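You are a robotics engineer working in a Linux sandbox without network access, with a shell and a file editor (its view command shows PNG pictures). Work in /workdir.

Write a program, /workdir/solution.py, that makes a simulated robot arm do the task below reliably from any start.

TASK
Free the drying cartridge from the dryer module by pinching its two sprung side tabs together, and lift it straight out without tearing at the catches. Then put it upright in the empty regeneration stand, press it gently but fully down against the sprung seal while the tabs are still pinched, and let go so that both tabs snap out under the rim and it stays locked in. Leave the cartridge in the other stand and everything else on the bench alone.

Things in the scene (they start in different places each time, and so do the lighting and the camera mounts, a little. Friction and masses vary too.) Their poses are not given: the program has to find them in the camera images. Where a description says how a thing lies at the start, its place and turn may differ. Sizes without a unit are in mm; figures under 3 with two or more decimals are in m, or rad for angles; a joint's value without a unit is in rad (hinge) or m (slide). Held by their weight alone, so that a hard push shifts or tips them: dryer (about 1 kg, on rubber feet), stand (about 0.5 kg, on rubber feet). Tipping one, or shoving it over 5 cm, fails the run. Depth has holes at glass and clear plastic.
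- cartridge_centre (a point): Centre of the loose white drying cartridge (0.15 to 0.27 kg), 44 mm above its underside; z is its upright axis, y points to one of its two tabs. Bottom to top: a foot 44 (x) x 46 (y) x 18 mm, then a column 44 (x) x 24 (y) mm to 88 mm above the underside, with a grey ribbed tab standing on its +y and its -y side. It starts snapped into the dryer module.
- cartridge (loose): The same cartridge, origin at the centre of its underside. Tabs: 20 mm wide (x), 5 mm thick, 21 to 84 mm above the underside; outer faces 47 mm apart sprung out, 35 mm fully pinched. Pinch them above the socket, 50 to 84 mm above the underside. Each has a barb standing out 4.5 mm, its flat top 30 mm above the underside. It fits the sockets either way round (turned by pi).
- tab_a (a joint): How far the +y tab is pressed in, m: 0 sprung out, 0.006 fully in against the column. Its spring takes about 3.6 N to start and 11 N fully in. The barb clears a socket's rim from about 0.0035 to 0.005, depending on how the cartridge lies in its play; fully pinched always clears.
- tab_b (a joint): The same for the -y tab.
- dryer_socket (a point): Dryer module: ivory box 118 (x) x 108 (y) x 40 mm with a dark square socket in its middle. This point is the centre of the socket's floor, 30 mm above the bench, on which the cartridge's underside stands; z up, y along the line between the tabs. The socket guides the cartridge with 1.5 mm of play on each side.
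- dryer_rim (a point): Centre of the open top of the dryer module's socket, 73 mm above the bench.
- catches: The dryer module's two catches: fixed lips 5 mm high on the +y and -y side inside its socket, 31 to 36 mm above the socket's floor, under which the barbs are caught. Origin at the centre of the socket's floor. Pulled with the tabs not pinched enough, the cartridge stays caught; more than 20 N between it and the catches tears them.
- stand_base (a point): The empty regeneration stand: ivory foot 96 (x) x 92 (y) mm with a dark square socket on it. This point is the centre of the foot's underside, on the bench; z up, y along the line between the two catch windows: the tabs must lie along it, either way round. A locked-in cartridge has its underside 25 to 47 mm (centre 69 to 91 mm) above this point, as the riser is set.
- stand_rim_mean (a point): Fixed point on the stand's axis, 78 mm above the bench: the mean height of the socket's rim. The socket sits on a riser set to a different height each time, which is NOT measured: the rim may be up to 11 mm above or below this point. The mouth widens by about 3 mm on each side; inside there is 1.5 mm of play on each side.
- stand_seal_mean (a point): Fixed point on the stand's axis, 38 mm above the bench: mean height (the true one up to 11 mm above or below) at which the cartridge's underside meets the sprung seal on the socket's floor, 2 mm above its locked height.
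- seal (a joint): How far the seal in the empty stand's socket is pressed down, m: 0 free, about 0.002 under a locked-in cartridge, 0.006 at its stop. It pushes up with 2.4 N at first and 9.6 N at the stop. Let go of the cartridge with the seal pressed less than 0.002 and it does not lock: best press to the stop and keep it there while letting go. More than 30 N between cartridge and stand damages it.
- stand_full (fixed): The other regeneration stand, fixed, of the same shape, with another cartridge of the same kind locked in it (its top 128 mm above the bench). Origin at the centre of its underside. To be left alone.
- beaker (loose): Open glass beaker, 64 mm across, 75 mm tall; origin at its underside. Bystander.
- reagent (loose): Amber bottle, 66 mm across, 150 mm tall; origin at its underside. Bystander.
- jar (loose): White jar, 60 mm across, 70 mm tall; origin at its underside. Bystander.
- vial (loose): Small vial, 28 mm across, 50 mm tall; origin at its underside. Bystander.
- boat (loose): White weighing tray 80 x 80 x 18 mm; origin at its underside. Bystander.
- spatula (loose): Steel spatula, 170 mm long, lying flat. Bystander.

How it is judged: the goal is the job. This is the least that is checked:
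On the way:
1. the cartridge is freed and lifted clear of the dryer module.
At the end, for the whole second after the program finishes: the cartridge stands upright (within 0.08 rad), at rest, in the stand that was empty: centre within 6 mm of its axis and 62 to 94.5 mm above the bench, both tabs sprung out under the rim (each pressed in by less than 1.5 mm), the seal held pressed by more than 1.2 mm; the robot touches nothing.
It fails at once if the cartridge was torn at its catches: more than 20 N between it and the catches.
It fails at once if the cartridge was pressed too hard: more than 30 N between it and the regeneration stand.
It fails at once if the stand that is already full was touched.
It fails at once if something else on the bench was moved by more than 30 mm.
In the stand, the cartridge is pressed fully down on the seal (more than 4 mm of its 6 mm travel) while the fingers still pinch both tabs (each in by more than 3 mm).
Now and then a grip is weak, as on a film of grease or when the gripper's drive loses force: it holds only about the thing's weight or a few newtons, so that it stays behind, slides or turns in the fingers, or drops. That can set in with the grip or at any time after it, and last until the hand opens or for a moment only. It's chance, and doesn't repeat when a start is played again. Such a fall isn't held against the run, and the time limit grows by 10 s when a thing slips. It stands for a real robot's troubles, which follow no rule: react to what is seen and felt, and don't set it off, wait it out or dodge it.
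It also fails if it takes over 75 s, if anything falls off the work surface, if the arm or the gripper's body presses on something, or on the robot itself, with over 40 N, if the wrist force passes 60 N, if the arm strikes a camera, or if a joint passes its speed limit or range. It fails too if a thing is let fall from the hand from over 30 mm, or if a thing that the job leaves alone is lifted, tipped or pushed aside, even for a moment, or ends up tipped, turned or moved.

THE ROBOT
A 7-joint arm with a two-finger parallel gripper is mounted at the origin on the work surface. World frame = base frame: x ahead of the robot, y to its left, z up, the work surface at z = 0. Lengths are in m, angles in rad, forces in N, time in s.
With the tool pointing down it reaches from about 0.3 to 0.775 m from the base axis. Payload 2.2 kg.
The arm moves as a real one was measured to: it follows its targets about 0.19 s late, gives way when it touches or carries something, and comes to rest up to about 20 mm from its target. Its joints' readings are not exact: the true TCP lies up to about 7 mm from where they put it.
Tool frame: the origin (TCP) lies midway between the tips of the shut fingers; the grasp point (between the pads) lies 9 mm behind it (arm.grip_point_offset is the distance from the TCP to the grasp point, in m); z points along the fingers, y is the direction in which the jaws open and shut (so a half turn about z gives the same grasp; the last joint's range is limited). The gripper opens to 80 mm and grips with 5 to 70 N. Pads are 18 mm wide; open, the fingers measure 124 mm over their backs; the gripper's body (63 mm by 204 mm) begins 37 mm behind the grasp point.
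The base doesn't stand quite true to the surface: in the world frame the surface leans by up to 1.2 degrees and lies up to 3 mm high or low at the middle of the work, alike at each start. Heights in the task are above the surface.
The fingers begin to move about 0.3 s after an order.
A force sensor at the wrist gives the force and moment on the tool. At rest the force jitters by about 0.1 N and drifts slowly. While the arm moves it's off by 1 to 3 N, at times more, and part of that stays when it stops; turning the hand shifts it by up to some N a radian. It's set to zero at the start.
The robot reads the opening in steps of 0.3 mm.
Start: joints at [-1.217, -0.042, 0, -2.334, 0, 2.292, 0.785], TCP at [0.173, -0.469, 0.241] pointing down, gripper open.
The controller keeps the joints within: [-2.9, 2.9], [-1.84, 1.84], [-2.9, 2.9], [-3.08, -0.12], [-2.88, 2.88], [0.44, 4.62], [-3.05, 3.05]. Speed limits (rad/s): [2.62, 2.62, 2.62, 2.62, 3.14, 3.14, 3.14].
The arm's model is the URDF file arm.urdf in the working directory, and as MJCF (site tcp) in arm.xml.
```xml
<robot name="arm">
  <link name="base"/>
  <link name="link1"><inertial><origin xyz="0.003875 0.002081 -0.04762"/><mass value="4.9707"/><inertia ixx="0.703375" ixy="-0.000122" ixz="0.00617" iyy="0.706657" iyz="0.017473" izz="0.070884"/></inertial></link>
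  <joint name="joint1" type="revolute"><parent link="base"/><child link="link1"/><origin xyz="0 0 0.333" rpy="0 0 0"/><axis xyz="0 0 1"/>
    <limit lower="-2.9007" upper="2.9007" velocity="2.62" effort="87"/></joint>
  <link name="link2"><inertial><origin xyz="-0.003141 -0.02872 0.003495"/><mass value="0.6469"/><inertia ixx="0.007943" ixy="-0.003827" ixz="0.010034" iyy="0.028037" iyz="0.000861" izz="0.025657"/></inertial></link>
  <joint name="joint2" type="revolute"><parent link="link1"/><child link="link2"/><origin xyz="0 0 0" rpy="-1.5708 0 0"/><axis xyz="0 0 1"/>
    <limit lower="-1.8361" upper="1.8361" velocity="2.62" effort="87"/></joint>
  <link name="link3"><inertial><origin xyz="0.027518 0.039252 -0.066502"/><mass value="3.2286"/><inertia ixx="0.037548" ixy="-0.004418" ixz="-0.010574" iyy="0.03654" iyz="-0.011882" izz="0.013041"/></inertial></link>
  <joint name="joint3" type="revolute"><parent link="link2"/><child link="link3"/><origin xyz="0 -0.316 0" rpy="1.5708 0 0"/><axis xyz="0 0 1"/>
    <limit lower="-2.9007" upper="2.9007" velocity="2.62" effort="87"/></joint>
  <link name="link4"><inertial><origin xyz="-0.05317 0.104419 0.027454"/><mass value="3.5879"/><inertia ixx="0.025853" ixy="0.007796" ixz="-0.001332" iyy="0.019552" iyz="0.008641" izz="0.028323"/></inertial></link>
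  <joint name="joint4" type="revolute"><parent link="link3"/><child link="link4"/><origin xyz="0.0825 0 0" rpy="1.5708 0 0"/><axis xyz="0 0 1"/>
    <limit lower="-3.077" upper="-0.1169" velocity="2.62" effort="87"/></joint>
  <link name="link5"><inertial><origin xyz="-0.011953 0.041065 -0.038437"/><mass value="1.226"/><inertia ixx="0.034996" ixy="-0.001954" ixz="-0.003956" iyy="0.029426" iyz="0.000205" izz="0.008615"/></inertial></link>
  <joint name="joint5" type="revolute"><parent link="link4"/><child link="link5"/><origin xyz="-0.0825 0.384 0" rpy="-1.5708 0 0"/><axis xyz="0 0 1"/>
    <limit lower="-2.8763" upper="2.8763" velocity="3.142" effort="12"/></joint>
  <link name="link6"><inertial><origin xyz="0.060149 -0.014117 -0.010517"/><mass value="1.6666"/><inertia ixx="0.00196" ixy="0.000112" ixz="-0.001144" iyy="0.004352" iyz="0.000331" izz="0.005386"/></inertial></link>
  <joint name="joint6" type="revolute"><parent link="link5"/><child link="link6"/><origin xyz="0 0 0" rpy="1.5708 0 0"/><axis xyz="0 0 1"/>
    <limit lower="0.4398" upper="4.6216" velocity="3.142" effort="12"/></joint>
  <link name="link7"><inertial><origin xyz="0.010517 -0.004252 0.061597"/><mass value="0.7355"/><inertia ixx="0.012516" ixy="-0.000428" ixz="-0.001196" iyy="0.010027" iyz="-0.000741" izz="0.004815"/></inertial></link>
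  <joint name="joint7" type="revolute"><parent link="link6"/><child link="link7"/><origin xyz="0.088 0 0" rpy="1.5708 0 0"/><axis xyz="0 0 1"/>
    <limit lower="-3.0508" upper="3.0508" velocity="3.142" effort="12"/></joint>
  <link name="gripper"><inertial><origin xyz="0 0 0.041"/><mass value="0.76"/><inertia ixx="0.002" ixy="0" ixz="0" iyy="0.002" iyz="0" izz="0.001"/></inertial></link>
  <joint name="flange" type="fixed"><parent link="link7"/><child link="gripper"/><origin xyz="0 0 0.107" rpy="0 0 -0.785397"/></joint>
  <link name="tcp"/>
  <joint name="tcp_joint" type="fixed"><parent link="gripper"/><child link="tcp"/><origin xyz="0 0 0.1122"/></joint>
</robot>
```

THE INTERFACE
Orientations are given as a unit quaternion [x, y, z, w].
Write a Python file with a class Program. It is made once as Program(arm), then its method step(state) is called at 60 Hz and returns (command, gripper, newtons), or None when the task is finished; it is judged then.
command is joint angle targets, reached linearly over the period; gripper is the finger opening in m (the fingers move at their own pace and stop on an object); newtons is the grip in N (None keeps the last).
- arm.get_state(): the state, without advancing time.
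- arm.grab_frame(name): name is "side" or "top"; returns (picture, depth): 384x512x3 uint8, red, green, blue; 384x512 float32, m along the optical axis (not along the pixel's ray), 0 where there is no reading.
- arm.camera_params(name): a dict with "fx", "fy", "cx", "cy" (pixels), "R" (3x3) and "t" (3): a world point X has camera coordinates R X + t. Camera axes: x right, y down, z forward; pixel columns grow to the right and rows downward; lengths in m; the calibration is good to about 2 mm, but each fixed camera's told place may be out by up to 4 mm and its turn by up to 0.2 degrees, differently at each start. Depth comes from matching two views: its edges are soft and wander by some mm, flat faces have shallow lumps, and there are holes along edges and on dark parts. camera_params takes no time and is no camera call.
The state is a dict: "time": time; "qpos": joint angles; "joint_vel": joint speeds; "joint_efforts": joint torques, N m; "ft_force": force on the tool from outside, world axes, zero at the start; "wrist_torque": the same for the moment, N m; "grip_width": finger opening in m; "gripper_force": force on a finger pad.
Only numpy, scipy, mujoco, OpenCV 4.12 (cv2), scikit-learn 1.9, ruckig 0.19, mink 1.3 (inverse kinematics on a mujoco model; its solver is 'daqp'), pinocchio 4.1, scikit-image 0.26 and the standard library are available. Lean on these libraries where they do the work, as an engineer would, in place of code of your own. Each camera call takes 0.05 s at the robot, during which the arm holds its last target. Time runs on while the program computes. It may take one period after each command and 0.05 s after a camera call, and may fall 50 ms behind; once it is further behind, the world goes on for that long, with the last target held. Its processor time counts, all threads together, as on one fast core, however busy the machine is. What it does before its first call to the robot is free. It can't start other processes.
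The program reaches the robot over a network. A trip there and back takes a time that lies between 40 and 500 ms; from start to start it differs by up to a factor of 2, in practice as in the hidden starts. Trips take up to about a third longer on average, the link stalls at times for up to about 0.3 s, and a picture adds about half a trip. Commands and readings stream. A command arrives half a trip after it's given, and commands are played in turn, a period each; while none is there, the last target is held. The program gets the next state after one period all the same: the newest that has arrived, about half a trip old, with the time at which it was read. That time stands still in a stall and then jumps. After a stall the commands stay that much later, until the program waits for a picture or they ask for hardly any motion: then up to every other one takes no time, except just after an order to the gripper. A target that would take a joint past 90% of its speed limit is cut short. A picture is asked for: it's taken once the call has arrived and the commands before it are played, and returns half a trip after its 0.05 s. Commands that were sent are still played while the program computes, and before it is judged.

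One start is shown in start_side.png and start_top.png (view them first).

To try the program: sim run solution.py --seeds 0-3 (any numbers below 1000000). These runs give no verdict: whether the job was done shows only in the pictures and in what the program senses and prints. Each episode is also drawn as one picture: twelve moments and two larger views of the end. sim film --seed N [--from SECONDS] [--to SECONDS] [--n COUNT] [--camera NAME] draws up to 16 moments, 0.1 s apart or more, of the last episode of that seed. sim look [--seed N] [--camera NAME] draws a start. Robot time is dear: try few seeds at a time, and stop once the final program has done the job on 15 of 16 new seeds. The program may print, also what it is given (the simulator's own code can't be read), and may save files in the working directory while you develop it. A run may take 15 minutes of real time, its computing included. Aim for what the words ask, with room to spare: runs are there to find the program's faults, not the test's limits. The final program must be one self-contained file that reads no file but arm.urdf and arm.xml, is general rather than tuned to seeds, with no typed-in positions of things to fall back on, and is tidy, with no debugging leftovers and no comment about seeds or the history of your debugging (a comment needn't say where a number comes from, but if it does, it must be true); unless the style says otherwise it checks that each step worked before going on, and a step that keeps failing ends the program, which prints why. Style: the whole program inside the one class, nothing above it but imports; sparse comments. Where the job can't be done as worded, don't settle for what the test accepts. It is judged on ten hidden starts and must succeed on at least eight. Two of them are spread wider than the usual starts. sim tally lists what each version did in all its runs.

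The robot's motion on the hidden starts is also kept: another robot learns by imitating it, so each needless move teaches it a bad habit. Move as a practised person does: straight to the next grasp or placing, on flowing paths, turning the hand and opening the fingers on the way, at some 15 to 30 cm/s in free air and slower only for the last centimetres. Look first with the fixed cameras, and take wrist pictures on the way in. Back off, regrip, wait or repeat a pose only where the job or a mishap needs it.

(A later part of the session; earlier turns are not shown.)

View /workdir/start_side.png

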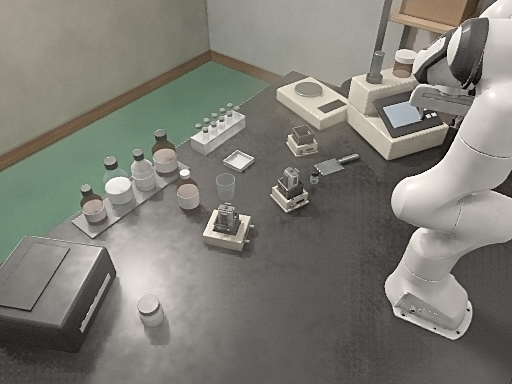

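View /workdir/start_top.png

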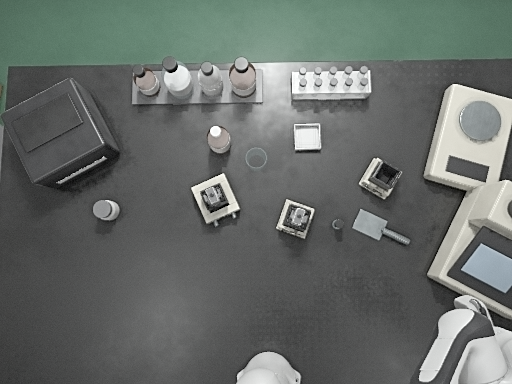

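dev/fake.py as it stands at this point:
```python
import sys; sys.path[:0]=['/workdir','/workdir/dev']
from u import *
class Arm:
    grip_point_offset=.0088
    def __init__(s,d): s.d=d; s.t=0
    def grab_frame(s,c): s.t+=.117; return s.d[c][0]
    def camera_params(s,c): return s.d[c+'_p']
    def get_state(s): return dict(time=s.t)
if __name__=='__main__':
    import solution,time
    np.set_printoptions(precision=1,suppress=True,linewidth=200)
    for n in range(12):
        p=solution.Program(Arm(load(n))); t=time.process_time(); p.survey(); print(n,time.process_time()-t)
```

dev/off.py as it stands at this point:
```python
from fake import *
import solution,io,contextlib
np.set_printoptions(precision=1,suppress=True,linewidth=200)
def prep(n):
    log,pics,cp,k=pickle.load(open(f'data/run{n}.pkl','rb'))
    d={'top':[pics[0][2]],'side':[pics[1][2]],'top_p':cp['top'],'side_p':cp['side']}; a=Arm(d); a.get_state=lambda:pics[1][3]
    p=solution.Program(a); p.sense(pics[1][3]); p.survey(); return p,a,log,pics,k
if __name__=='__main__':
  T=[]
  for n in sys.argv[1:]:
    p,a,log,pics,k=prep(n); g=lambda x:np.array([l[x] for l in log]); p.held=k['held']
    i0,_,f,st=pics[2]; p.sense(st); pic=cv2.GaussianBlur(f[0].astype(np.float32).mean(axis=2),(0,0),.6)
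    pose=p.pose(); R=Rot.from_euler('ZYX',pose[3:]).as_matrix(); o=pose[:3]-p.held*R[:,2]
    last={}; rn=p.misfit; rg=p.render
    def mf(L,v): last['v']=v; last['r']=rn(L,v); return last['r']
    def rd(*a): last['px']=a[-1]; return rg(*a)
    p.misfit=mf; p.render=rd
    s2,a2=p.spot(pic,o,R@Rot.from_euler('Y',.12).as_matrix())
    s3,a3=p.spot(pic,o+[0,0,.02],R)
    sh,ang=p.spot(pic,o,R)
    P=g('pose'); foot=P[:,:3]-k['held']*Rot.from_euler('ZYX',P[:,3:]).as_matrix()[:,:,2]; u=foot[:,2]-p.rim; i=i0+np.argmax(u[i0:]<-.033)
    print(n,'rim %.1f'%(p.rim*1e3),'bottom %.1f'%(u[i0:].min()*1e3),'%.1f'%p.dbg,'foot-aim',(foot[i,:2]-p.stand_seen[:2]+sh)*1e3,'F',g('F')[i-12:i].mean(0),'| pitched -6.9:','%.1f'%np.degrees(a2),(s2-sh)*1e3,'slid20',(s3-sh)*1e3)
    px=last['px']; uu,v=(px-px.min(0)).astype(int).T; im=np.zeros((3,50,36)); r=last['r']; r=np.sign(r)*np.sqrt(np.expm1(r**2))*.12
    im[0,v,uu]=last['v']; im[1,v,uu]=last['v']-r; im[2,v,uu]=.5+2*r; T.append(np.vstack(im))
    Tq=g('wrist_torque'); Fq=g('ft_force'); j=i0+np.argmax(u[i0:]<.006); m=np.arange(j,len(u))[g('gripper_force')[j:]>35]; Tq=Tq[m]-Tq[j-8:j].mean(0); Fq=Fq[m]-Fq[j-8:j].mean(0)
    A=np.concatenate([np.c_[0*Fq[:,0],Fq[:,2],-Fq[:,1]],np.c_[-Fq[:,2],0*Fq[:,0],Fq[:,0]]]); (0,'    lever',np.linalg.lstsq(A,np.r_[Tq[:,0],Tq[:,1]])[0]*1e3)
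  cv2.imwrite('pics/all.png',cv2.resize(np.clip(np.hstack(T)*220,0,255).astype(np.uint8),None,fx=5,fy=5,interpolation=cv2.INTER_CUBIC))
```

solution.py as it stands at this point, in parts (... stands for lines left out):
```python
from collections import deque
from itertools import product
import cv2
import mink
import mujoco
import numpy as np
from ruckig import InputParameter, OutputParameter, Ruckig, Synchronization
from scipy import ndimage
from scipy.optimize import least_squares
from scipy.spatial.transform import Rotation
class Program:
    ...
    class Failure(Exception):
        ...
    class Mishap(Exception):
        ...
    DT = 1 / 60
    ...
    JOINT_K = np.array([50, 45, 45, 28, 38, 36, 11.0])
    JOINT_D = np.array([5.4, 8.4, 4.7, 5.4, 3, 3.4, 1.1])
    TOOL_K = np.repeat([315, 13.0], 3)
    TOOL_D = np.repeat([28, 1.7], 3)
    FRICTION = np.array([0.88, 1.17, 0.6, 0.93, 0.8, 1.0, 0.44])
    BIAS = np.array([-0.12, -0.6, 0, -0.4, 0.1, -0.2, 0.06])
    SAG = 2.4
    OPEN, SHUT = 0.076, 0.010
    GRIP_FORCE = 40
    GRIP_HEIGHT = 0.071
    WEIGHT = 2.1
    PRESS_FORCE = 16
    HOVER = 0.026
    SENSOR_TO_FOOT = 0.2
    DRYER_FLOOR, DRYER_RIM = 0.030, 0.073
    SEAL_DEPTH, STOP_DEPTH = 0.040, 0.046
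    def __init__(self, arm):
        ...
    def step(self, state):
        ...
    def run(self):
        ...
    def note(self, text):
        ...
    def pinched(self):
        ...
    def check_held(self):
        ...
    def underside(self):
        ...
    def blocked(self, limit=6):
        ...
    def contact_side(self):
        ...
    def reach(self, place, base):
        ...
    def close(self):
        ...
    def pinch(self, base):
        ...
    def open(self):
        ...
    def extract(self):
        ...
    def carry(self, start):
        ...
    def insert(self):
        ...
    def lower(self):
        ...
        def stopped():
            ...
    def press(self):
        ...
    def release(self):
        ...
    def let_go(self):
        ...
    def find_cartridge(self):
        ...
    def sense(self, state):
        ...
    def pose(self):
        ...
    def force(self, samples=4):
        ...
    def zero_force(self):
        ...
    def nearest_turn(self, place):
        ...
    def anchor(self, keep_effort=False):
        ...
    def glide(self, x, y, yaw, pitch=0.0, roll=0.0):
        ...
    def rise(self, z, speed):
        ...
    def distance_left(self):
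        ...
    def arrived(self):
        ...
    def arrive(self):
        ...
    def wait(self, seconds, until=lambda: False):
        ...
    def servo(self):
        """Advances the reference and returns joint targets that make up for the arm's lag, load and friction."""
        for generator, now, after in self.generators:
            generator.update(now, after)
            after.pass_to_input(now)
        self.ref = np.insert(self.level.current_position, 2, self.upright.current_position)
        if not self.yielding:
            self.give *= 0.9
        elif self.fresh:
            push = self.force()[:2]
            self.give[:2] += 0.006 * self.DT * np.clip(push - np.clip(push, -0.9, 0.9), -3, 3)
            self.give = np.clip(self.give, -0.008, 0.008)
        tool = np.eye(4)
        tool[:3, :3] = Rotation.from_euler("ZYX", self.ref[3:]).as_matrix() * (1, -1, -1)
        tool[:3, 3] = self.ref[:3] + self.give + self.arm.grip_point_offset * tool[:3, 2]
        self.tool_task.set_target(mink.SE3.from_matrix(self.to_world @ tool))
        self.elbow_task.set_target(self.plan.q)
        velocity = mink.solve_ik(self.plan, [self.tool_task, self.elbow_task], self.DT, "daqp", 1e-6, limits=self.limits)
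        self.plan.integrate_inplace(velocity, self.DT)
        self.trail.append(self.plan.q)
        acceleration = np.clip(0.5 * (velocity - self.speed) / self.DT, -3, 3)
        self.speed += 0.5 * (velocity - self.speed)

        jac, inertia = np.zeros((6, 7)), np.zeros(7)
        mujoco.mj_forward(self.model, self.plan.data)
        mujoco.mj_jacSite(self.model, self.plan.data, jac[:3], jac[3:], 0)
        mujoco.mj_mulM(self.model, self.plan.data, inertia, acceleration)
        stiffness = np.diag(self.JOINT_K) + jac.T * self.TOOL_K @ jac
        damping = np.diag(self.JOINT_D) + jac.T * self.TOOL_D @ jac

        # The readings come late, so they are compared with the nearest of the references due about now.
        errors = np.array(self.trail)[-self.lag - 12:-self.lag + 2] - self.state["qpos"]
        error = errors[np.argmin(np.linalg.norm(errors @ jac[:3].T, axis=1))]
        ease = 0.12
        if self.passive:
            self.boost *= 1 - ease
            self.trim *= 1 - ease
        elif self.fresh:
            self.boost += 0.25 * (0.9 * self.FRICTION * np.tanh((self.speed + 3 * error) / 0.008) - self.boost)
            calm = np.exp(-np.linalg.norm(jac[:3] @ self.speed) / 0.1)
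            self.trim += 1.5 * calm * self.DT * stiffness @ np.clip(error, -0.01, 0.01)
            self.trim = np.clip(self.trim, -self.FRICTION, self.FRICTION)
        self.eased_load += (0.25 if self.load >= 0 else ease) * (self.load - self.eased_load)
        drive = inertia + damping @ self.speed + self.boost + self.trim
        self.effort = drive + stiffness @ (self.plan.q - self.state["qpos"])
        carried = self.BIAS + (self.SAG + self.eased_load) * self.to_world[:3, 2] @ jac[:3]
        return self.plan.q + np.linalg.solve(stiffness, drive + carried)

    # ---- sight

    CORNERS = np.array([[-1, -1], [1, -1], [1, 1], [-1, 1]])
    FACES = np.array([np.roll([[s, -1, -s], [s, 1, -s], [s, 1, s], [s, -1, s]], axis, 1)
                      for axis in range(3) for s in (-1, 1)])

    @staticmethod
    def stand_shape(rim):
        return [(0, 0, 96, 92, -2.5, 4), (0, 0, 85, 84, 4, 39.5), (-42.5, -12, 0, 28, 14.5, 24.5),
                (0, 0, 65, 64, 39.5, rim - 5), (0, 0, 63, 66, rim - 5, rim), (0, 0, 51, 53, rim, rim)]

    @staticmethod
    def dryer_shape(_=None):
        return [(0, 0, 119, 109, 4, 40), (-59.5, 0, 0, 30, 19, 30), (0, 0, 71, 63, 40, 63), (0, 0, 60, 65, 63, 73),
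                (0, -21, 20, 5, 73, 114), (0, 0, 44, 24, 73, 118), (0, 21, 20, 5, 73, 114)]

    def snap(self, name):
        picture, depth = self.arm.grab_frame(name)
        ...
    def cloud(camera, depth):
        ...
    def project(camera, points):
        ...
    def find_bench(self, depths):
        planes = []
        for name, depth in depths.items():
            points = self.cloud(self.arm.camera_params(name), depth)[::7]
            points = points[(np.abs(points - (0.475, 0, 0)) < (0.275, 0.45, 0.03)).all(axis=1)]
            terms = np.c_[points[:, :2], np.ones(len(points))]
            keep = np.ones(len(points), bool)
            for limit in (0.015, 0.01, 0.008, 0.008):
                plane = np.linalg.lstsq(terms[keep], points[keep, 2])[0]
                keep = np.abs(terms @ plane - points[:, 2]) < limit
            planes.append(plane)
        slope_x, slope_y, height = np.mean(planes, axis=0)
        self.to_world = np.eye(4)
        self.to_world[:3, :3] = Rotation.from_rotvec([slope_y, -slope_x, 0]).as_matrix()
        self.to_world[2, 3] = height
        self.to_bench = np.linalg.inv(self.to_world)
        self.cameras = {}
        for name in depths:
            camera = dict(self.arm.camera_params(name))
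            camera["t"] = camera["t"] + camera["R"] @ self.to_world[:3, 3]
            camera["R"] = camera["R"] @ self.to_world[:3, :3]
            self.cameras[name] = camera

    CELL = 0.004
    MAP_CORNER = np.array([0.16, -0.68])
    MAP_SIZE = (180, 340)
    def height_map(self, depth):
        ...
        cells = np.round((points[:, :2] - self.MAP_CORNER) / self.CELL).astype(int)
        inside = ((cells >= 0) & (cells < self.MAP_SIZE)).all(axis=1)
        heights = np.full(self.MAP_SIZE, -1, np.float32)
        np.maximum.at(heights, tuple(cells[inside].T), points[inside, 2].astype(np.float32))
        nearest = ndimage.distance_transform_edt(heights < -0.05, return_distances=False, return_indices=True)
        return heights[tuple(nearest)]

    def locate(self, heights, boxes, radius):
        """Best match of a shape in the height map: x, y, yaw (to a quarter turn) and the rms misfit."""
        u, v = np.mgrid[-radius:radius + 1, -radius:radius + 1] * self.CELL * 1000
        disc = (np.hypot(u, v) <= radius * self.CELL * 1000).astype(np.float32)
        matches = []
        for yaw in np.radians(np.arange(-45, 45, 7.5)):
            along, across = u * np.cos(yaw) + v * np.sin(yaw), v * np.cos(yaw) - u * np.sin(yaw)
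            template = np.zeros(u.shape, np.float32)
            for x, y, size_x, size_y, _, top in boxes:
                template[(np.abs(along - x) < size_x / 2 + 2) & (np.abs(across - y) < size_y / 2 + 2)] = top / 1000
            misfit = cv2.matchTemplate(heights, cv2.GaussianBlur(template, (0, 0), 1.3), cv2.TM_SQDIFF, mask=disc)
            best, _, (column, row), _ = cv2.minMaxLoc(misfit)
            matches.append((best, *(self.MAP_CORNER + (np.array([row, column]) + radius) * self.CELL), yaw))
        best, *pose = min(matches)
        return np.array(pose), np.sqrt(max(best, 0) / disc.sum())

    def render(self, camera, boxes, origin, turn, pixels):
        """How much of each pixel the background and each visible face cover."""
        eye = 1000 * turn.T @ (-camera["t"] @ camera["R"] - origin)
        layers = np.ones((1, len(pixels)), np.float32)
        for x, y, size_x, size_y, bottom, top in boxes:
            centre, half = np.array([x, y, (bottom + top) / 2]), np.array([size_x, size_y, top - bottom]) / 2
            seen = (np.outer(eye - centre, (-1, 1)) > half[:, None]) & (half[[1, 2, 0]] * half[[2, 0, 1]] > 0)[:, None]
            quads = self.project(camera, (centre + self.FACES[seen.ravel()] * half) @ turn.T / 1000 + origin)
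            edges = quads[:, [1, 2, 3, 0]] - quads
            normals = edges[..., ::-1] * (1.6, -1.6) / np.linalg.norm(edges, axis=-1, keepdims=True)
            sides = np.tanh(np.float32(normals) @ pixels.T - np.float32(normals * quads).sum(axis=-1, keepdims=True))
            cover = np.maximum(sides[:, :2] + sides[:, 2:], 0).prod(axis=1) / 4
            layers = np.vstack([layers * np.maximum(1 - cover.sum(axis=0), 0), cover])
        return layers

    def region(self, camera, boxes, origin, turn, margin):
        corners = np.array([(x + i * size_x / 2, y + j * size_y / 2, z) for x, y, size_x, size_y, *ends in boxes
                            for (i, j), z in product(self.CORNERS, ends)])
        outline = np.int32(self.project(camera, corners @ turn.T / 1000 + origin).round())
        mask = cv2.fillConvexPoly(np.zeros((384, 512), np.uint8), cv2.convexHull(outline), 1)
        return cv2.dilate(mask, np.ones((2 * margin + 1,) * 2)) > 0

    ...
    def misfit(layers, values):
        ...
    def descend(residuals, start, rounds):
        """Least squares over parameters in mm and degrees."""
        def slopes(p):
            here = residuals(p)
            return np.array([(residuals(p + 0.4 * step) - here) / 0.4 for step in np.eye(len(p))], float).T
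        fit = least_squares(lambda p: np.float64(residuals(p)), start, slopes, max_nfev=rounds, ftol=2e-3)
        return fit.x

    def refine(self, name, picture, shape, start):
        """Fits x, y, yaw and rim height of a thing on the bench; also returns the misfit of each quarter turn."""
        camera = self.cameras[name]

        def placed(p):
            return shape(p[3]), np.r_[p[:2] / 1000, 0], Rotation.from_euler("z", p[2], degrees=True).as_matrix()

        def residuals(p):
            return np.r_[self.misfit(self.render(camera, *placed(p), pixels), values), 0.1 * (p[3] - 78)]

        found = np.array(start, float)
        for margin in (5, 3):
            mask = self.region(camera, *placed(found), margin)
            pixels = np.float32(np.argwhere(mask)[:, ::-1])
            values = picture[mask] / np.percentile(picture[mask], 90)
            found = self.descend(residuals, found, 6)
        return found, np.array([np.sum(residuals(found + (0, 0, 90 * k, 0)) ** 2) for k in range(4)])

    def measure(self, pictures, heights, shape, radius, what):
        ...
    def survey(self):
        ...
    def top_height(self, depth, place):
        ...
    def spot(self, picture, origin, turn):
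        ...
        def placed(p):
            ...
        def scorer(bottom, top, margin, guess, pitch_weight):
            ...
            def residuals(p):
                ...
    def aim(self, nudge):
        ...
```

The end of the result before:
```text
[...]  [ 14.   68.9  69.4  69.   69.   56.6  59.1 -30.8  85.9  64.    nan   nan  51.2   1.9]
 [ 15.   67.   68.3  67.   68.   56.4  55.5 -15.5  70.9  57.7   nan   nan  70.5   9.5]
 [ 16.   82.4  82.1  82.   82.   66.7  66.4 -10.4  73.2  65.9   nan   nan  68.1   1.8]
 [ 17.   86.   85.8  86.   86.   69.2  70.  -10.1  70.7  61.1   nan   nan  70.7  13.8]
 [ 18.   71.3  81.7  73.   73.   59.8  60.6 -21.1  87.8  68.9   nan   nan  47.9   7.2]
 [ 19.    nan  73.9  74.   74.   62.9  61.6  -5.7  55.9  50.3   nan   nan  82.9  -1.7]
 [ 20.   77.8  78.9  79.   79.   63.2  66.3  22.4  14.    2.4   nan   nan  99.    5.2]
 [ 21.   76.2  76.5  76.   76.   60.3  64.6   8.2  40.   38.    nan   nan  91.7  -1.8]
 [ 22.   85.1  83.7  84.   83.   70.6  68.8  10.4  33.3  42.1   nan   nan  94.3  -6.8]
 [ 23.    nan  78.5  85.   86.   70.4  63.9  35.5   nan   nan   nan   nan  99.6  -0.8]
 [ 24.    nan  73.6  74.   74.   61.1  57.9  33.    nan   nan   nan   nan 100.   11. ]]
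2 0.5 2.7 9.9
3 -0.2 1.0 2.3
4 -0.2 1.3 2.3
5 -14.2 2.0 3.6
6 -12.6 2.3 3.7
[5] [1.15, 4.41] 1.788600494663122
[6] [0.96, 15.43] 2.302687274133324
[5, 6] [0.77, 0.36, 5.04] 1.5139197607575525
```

```bash
cd /workdir; python - <<'E'
s=open('solution.py').read()
a=s.index("    def refine(")
s=s[:a]+'''    def scorer(self, name, picture, mask, backdrop=None):
        """A function that gives the residuals of a placed shape against the masked part of a picture."""
        pixels = np.float32(np.argwhere(mask)[:, ::-1])
        scale = np.percentile(picture[mask], 93)
        values, behind = picture[mask] / scale, None if backdrop is None else backdrop[mask] / scale

        def residuals(boxes, origin, turn):
            layers = self.render(self.cameras[name], boxes, origin, turn, pixels)
            return self.misfit(layers if behind is None else np.vstack([layers, layers[0] * behind]), values)
        return residuals

    @staticmethod
    def standing(place, height=0.0):
        return np.r_[place[:2], height], Rotation.from_euler("z", place[2]).as_matrix()

    def refine(self, name, picture, boxes, place, margins=(5, 3)):
        """Fits x, y and yaw of a thing on the bench to one picture; also returns the misfit."""
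        units = np.array([0.001, 0.001, np.pi / 180])
        for margin in margins:
            score = self.scorer(name, picture, self.region(name, boxes, *self.standing(place), margin))
            step, cost = self.descend(lambda p: score(boxes, *self.standing(place + p * units)), np.zeros(3), 6)
            place = place + step * units
        return place, cost

    @staticmethod
    def quarter_turned(place):
        """The other yaw that a square outline allows, with the front still on the robot's side."""
        return place - (0, 0, np.copysign(np.pi / 2, place[2]))

    def find_dryer(self, pictures):
        rough = self.locate(self.heights, self.DRYER, 21, "dryer")
        score = self.scorer("top", pictures["top"], self.region("top", self.DRYER, *self.standing(rough), 6))
        fits = [self.refine("top", pictures["top"], self.DRYER, start)[0]
                for start in (rough, self.quarter_turned(rough))]
        top = min(fits, key=lambda place: np.sum(score(self.DRYER, *self.standing(place)) ** 2))
        self.dbg = [np.sum(score(self.DRYER, *self.standing(place)) ** 2) for place in fits]
        self.dryer_seen, _ = self.refine("side", pictures["side"], self.DRYER, top)
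        self.dryer = 0.7 * top + 0.3 * self.dryer_seen

    def label_evidence(self, picture, depth, place):
        """Positive if the stand's dark front label shows where this pose would have it, zero if hidden."""
        origin, turn = self.standing(place)
        camera = self.cameras["side"]
        eye = turn.T @ (camera["eye"] - origin)
        if -eye[0] < 0.28 * np.hypot(*eye[:2]):
            return 0.0
        label, plain = (np.array([(-42.5, y, z) for y in range(-22, -1, 4) for z in rows]) @ turn.T / 1000 + origin
                        for rows in ((18, 21), (8, 32)))
        at_label, at_plain = (self.project(camera, points).T[::-1] for points in (label, plain))
        ranges = ndimage.map_coordinates(depth, at_label, order=0)
        if np.mean(ranges < (label @ camera["R"].T + camera["t"])[:, 2] - 0.04) > 0.5:
            return 0.0
        dark, light = (ndimage.map_coordinates(picture, at, order=1).mean() for at in (at_label, at_plain))
        return 0.73 - dark / light

    def find_stand(self, pictures, depths):
        rough = self.locate(self.heights, self.stand_shape(78)[:-1] + [(0, 0, 44, 44, 0, 38)], 17, "empty stand")
        points = self.cloud(self.cameras["top"], depths["top"])
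        out = np.abs((points - np.r_[rough[:2], 0]) @ self.standing(rough)[1])[:, :2].max(axis=1)
        bench = np.median(points[(out > 0.06) & (out < 0.1) & (points[:, 2] < 0.015), 2])
        # Soft depth edges make the thin rim read about 14 mm low.
        guess = np.clip(1000 * (np.percentile(points[out < 0.04, 2], 90) - bench) + 14, 67, 89)
        top, _ = self.refine("top", pictures["top"], self.stand_shape(guess), rough)
        side, _ = self.refine("side", pictures["side"], self.stand_shape(guess), top)
        first, other = (self.label_evidence(pictures["side"], depths["side"], place) - 0.4 * max(abs(place[2]) - 0.6, 0)
                        for place in (side, self.quarter_turned(side)))
        self.dbg += [100 * first, 100 * other, guess]
        if other > first:
            side = self.quarter_turned(side)
            top, _ = self.refine("top", pictures["top"], self.stand_shape(guess), np.r_[top[:2], side[2]], [3])
        score = self.scorer("side", pictures["side"], self.region("side", self.stand_shape(90), *self.standing(side), 2))
        rim = min(np.arange(65, 92), key=lambda rim: (
            np.sum(score(self.stand_shape(rim), *self.standing(side)) ** 2) + 0.3 * (rim - guess) ** 2))
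        self.stand_seen, _ = self.refine("side", pictures["side"], self.stand_shape(rim), side, [3])
        self.stand = 0.7 * top + 0.3 * self.stand_seen
        self.rim = rim / 1000

    def survey(self):
        pictures, depths = {}, {}
        for name in ("top", "side"):
            asked = self.state["time"]
            pictures[name], depths[name] = self.snap(name)
        self.lag = int(np.clip((self.state["time"] - asked) / self.DT + 1.5, 6, 40))
        self.find_bench(depths)
        self.backdrops = pictures
        self.heights = self.height_map(depths["top"])
        self.find_dryer(pictures)
        self.find_stand(pictures, depths)

    def cartridge_shape(self, name, origin, turn, spread, lowest=0):
        """The cartridge above a given level, ordered for a camera; `spread` is each tab's distance from the axis."""
        eye = turn.T @ (self.cameras[name]["eye"] - origin)
        near = np.copysign(spread, eye[1])
        foot = [(0, 0, 44, 46, lowest, 18)] if lowest < 18 else []
        upper = [(0, -near, 20, 5, max(21, lowest), 84), (0, 0, 44, 24, max(18, lowest), 88),
                 (np.copysign(22, eye[0]), 0, 0, 13, max(50, lowest), 78), (0, near, 20, 5, max(21, lowest), 84)]
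        return foot + upper if eye[2] > 0.018 else upper + foot

    def base_in_socket(self, picture, depth, place, rim, backdrop):
        """Height of the underside of a cartridge in a socket, by the side camera; None if there is none."""
        points = self.cloud(self.cameras["side"], depth)
        inside = np.linalg.norm(points[:, :2] - place[:2], axis=1) < 0.03
        if np.sum(inside & (points[:, 2] > rim + 0.012) & (points[:, 2] < rim + 0.08)) < 25:
            return None
        origin, turn = self.standing(place, rim)
        score = self.scorer("side", picture, self.region("side", [(0, 0, 48, 48, 0, 80)], origin, turn, 1), backdrop)

        def cost(sunk):
            boxes = [(0, 0, 63, 66, sunk - 30, sunk)] + self.cartridge_shape("side", origin, turn, 20, sunk)
            return np.sum(score(boxes, origin - (0, 0, sunk / 1000), turn) ** 2)
        self.dbg = [(s, round(cost(s))) for s in range(12, 51, 4)]
        return rim - min(range(12, 51, 2), key=cost) / 1000

    def spot(self, picture, origin, turn, expected):
        """Fits the held cartridge in a side picture: its shift in x and y, and its pitch in the fingers."""
        boxes = self.cartridge_shape("side", origin, turn, 15)
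        hand = [(0, 0, 50, 204, 99, 170), (0, 27, 22, 18, 58, 110), (0, -27, 22, 18, 58, 110)]
        eye = self.cameras["side"]["eye"] - origin
        toward = eye[:2] / np.linalg.norm(eye[:2])

        def placed(p):
            return origin + np.r_[p[:2], 0] / 1000, turn @ Rotation.from_euler("Y", p[2], degrees=True).as_matrix()

        def residuals(bottom, top, margin, guess, pitch_weight):
            mask = self.region("side", [(0, 0, 44, 46, bottom, 18), (0, 0, 44, 24, 0, top)], *placed(guess), margin)
            for part in hand:
                mask &= ~self.region("side", [part], *placed(guess), 1)
            score = self.scorer("side", picture, mask, self.backdrops["side"])

            def of(p):
                nearer = (p[:2] - 1000 * expected) @ toward
                surprise = np.sign(nearer) * np.sqrt(45 * np.log1p(nearer ** 2 / 30))
                return np.r_[score(boxes, *placed(p)), surprise, pitch_weight * p[2]]
            return of

        # A cartridge that has slid down in the fingers looks nearer to the camera.
        starts = [np.r_[1000 * expected + a * toward + b * toward[::-1] * (1, -1), 0]
                  for a, b in product(range(-6, 37, 6), range(-12, 13, 6))]
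        coarse = residuals(-24, 35, 5, np.r_[1000 * expected, 0], 5)
        found, _ = self.descend(coarse, min(starts, key=lambda p: np.sum(coarse(p) ** 2)), 4)
        found, _ = self.descend(residuals(0, 80, 3, found, 0.3), found, 8)
        self.dbg = found[2]
        if abs(found[2]) < 4:
            found, _ = self.descend(residuals(0, 50, 3, found, 10), found * (1, 1, 0), 6)
        return found[:2] / 1000, np.radians(found[2])

    def aim(self, nudge):
        """Sets the goal that puts the held cartridge upright over the socket."""
        picture, _ = self.snap("side")
        self.check_held()
        pose = self.pose()
        turn = Rotation.from_euler("ZYX", pose[3:]).as_matrix()
        origin = pose[:3] - self.held * turn[:, 2]
        eye = self.cameras["side"]["eye"] - origin
        toward = eye[:2] / np.linalg.norm(eye[:2])
        shift, pitch = self.spot(picture, origin, turn, self.shift)
        nearer = (shift - self.shift) @ toward
        print("aim", (shift * 1000).round(1), round(self.dbg, 1), "dev", ((shift - self.shift) * 1000).round(1), "nearer", round(nearer * 1000, 1))
        if nearer > 0.010:
            self.note("the cartridge has slid down in the fingers")
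            shift -= nearer * toward
            self.held += nearer * eye[2] / np.linalg.norm(eye[:2])
        swing = -self.held * np.sin(pitch) * turn[:2, 0]
        self.glide(*(self.stand_seen[:2] - shift + swing + nudge), self.nearest_turn(self.stand), -pitch)
'''
s=s.replace('''    def region(self, camera, boxes''','''    def region(self, name, boxes''').replace("outline = np.int32(self.project(camera,","outline = np.int32(self.project(self.cameras[name],")
s=s.replace("        return fit.x\n","        return fit.x, 2 * fit.cost\n")
s=s.replace("""turn.T @ (-camera["t"] @ camera["R"] - origin)
        layers""","""turn.T @ (camera["eye"] - origin)
        layers""")
s=s.replace("""            self.cameras[name] = camera""","""            camera["eye"] = -camera["t"] @ camera["R"]
            self.cameras[name] = camera""")
s=s.replace('''    def locate(self, heights, boxes, radius):
        """Best match of a shape in the height map: x, y, yaw (to a quarter turn) and the rms misfit."""''','''    def locate(self, heights, boxes, radius, what):
        """Best match of a shape in the height map: x, y, and yaw up to a quarter turn."""''')
s=s.replace("""        best, *pose = min(matches)
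        return np.array(pose), np.sqrt(max(best, 0) / disc.sum())""","""        best, *place = min(matches)
        if best / disc.sum() > 0.019 ** 2:
            raise self.Failure(f"the {what} is not in sight")
        return np.array(place)""")
a=s.index("    @staticmethod\n    def dryer_shape"); b=s.index("    def snap(")
s=s[:a]+s[b:]
s=s.replace("""for s in (-1, 1)])
""","""for s in (-1, 1)])
    DRYER = [(0, 0, 119, 109, 4, 40), (-59.5, 0, 0, 30, 19, 30), (0, 0, 71, 63, 40, 63), (0, 0, 60, 65, 63, 73),
             (0, -21, 20, 5, 73, 114), (0, 0, 44, 24, 73, 118), (0, 21, 20, 5, 73, 114)]
""")
open('solution.py','w').write(s)
E
cat > dev/off.py <<'E'
from fake import *
import solution,io,contextlib,time
from multiprocessing import Pool
np.set_printoptions(precision=1,suppress=True,linewidth=200)
gray=lambda f:cv2.GaussianBlur(f[0].astype(np.float32).mean(axis=2),(0,0),.6)
def prep(n):
    log,pics,cp,k=pickle.load(open(f'data/run{n}.pkl','rb'))
    d={'top':[pics[0][2]],'side':[pics[1][2]],'top_p':cp['top'],'side_p':cp['side']}; a=Arm(d); a.get_state=lambda:pics[1][3]
    p=solution.Program(a); p.sense(pics[1][3]); t=time.process_time(); p.survey(); p.cpu=time.process_time()-t; p.ref=np.zeros(6); return p,a,log,pics,k
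def one(n):
    p,a,log,pics,k=prep(n); g=lambda x:np.array([l[x] for l in log]); p.held=k['held']
    out=f'{n} {np.array(p.dbg)} rim {p.rim*1e3:.0f} yaws {np.degrees([p.dryer[2],p.stand[2]])} cpu {p.cpu:.1f}'
    if n not in (9,10,11,12,19):
        i0,_,f,st=pics[2]; p.sense(st); pic=gray(f); P=g('pose'); j=np.argmax(g('gripper_force')>36); ex=p.dryer_seen[:2]-P[j,:2]
        pose=p.pose(); R=Rot.from_euler('ZYX',pose[3:]).as_matrix(); o=pose[:3]-p.held*R[:,2]; e=p.cameras['side']['eye']-o; tw=e[:2]/np.hypot(*e[:2])
        s3,a3=p.spot(pic,o+[0,0,.015],R,ex); sh,ang=p.spot(pic,o,R,ex)
        foot=P[:,:3]-k['held']*Rot.from_euler('ZYX',P[:,3:]).as_matrix()[:,:,2]; u=foot[:,2]-p.rim; i=i0+np.argmax(u[i0:]<-.033)
        out+=f' | pitch {p.dbg:.1f} dev {(sh-ex)*1e3} nearer {(sh-ex)@tw*1e3:.1f} slid {(s3-sh)@tw*1e3*e[2]/np.hypot(*e[:2]):.0f} foot-aim {(foot[i,:2]-p.stand_seen[:2]+sh)*1e3} F {g("F")[i-12:i].mean(0)}'
    if n in (9,10,12,18,23,24):
        for i,c,f,st in pics[2:]:
            if c=='side' and g('grip_width')[min(i,len(log)-1)]>.07:
                b=p.base_in_socket(gray(f),f[1],p.stand_seen,p.rim,p.backdrops['side']); out+=f'\n     stand {b and round((p.rim-b)*1e3)} {p.dbg if b else ""} dryer {p.base_in_socket(gray(f),f[1],p.dryer_seen,.073,None)}'
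    b=p.base_in_socket(gray(pics[1][2]),pics[1][2][1],p.dryer_seen,.073,None); out+=f' dry {b*1e3:.0f}'
    return out
if __name__=='__main__': print('\n'.join(Pool(4).map(one,list(map(int,sys.argv[1:])))))
E
export OMP_NUM_THREADS=1 OPENBLAS_NUM_THREADS=1; python dev/off.py $(seq 1 24)
```

```text
1 [1334.4 1994.8   28.6  -38.5   83.1] rim 82 yaws [5.8 0.6] cpu 1.5 | pitch -0.5 dev [5.1 0.5] nearer -2.2 slid 14 foot-aim [0.8 1.2] F [ 1.  -1.5  0.7] dry 29
2 [1162.  1920.8   24.7  -56.6   75. ] rim 75 yaws [31.   2.6] cpu 1.7 | pitch 0.1 dev [1.5 4.4] nearer 2.8 slid 15 foot-aim [-0.1  1.1] F [-0.2 -0.2 -0.2] dry 31
3 [1444.2 2107.1   41.8  -15.1   81. ] rim 78 yaws [-33.5 -34.1] cpu 1.7 | pitch -1.0 dev [2.3 7.4] nearer 4.8 slid 15 foot-aim [-0.1  1.7] F [ 0.2  0.1 -0.5] dry 31
4 [1170.9 2007.    29.3  -22.1   81.9] rim 82 yaws [-27.8 -24. ] cpu 1.2 | pitch -0.7 dev [6.2 4.7] nearer 1.3 slid 15 foot-aim [-0.7  1.6] F [0.2 0.2 0.1] dry 29
5 [ 962.3 1784.1   18.7  -38.2   84.4] rim 87 yaws [-28.9  -0.7] cpu 1.8 | pitch -0.3 dev [3.6 3.9] nearer 1.5 slid 15 foot-aim [0.1 1.1] F [-0.4 -1.1  1.5] dry 31
6 [2014.4 2532.4   37.8  -26.5   78.8] rim 78 yaws [-14.5 -18.2] cpu 1.9 | pitch -0.3 dev [5.3 5. ] nearer 1.5 slid 15 foot-aim [-0.3  1.6] F [-0.6 -0.3 -0.2] dry 31
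7 [ 719.4 1574.7    0.   -48.2   72. ] rim 71 yaws [-8.5 24.6] cpu 1.6 | pitch -0.1 dev [4.2 2.6] nearer 0.1 slid 14 foot-aim [ 3.1 -2.1] F [-0.   0.3  0.5] dry 31
8 [1378.5 2108.    31.5  -28.2   83.6] rim 84 yaws [-18.5 -15. ] cpu 1.5 | pitch -1.1 dev [4.4 0.9] nearer -1.8 slid 14 foot-aim [-0.5 -1.8] F [-0.1  0.2 -0.6] dry 29
9 [1049.8 1687.4   41.4  -18.4   80.9] rim 81 yaws [ 19.3 -29.8] cpu 1.3
     stand None  dryer None
     stand None  dryer None dry 61
10 [ 928.8 1828.2   -5.3  -57.9   77.5] rim 82 yaws [-32.3   0.9] cpu 1.5
     stand None  dryer None
     stand None  dryer None dry 31
11 [ 892.4 1747.3   30.6  -27.6   81.5] rim 81 yaws [ 20.  -16.2] cpu 1.8 dry 29
12 [ 914.6 1680.9   28.5  -31.3   80.5] rim 83 yaws [-24.3 -11.2] cpu 1.8
     stand 24 [(12, 327), (16, 264), (20, 234), (24, 208), (28, 231), (32, 280), (36, 319), (40, 343), (44, 361), (48, 380)] dryer None dry 31
13 [1374.7 1999.6   15.   -54.2   70. ] rim 70 yaws [-27.8  12. ] cpu 1.7 | pitch 0.4 dev [4.2 2.3] nearer -0.4 slid 11 foot-aim [-0.9  1.2] F [-0.1 -0.2 -0. ] dry 31
14 [1241.9 1980.1   37.2  -17.3   70.6] rim 69 yaws [ 10.6 -30.9] cpu 1.5 | pitch 0.9 dev [ 0.7 -1.3] nearer -1.5 slid 14 foot-aim [ 0.4 -0.1] F [ 0.5 -0.2 -0.5] dry 29
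15 [ 750.6 1661.4   29.9  -28.1   70.8] rim 68 yaws [  1.8 -15.4] cpu 1.7 | pitch -0.3 dev [5.  2.5] nearer -0.3 slid 14 foot-aim [ 0.4 -0.5] F [-0.8 -1.1  1.7] dry 29
16 [ 877.  1815.8   35.8  -31.6   81. ] rim 81 yaws [-26.7 -10.5] cpu 1.5 | pitch -2.7 dev [2.8 6.3] nearer 3.3 slid 15 foot-aim [ 0.5 -0.4] F [ 0.1 -0.  -0.4] dry 31
17 [ 918.3 1809.7    0.   -31.7   83.1] rim 85 yaws [ 14.5 -10.8] cpu 1.3 | pitch 1.4 dev [1.8 1.3] nearer 0.1 slid 14 foot-aim [-0.2  0.4] F [-0.2  0.4 -0.4] dry 29
18 [1240.3 1830.2   41.3  -23.7   73.8] rim 73 yaws [-12.  -21.9] cpu 1.6 | pitch 0.5 dev [2.1 0.1] nearer -1.3 slid 14 foot-aim [0.8 0.5] F [ 0.  -0.   0.1]
     stand 44 [(12, 423), (16, 430), (20, 429), (24, 426), (28, 423), (32, 399), (36, 362), (40, 293), (44, 241), (48, 263)] dryer None dry 29
19 [1521.2 2021.8   23.   -34.9   76.9] rim 75 yaws [ 1.2 -5.9] cpu 1.8 dry 27
20 [1052.9 1892.7    0.   -47.5   77.2] rim 78 yaws [-32.1  22.5] cpu 1.6 | pitch -0.3 dev [4.9 4.3] nearer 1.2 slid 5 foot-aim [0.7 0. ] F [ 0.2 -0.2 -0.1] dry 31
21 [1505.9 2138.    10.8  -62.9   74.3] rim 76 yaws [-16.   8.] cpu 1.6 | pitch -0.7 dev [3.5 2.4] nearer 0.1 slid 14 foot-aim [0.6 1. ] F [ 0.5 -0.2  0.2] dry 29
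22 [1065.  1884.8   15.3  -64.    84.3] rim 85 yaws [ 6.6 10.3] cpu 1.7 | pitch -0.4 dev [6.5 4.1] nearer 0.3 slid 1 foot-aim [ 0.9 -1.5] F [-0.4  0.1 -0.4] dry 29
23 [1052.1 1666.5   -0.6  -42.2   84.6] rim 85 yaws [-9.  32.3] cpu 1.4 | pitch 4.8 dev [ 0.3 -0.8] nearer -0.8 slid 4 foot-aim [-1.7  1.4] F [-0.6  0.2 12.2]
     stand 34 [(12, 245), (16, 241), (20, 231), (24, 209), (28, 191), (32, 180), (36, 184), (40, 195), (44, 199), (48, 206)] dryer None
     stand 42 [(12, 223), (16, 216), (20, 229), (24, 237), (28, 231), (32, 211), (36, 189), (40, 168), (44, 144), (48, 169)] dryer None
     stand 44 [(12, 229), (16, 216), (20, 229), (24, 237), (28, 231), (32, 210), (36, 190), (40, 177), (44, 147), (48, 161)] dryer None
     stand 46 [(12, 228), (16, 223), (20, 230), (24, 240), (28, 240), (32, 228), (36, 207), (40, 190), (44, 157), (48, 161)] dryer None
     stand 46 [(12, 226), (16, 223), (20, 231), (24, 241), (28, 242), (32, 231), (36, 209), (40, 191), (44, 160), (48, 162)] dryer None dry 31
24 [ 846.4 1612.4    0.   -30.7   75.1] rim 74 yaws [-1.7 33.5] cpu 1.5 | pitch 1.3 dev [ 1.1 -1.8] nearer -2.1 slid 2 foot-aim [-1.5  1.8] F [-0.3  0.  -0.2]
     stand 26 [(12, 381), (16, 336), (20, 324), (24, 311), (28, 315), (32, 352), (36, 393), (40, 415), (44, 440), (48, 478)] dryer None
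     stand 26 [(12, 405), (16, 361), (20, 345), (24, 335), (28, 341), (32, 371), (36, 413), (40, 435), (44, 459), (48, 499)] dryer None
     stand 24 [(12, 430), (16, 384), (20, 366), (24, 355), (28, 366), (32, 401), (36, 440), (40, 463), (44, 482), (48, 520)] dryer None
     stand 24 [(12, 398), (16, 350), (20, 329), (24, 319), (28, 329), (32, 364), (36, 405), (40, 428), (44, 451), (48, 491)] dryer None
     stand 24 [(12, 398), (16, 348), (20, 330), (24, 320), (28, 329), (32, 364), (36, 406), (40, 429), (44, 453), (48, 494)] dryer None dry 57
```

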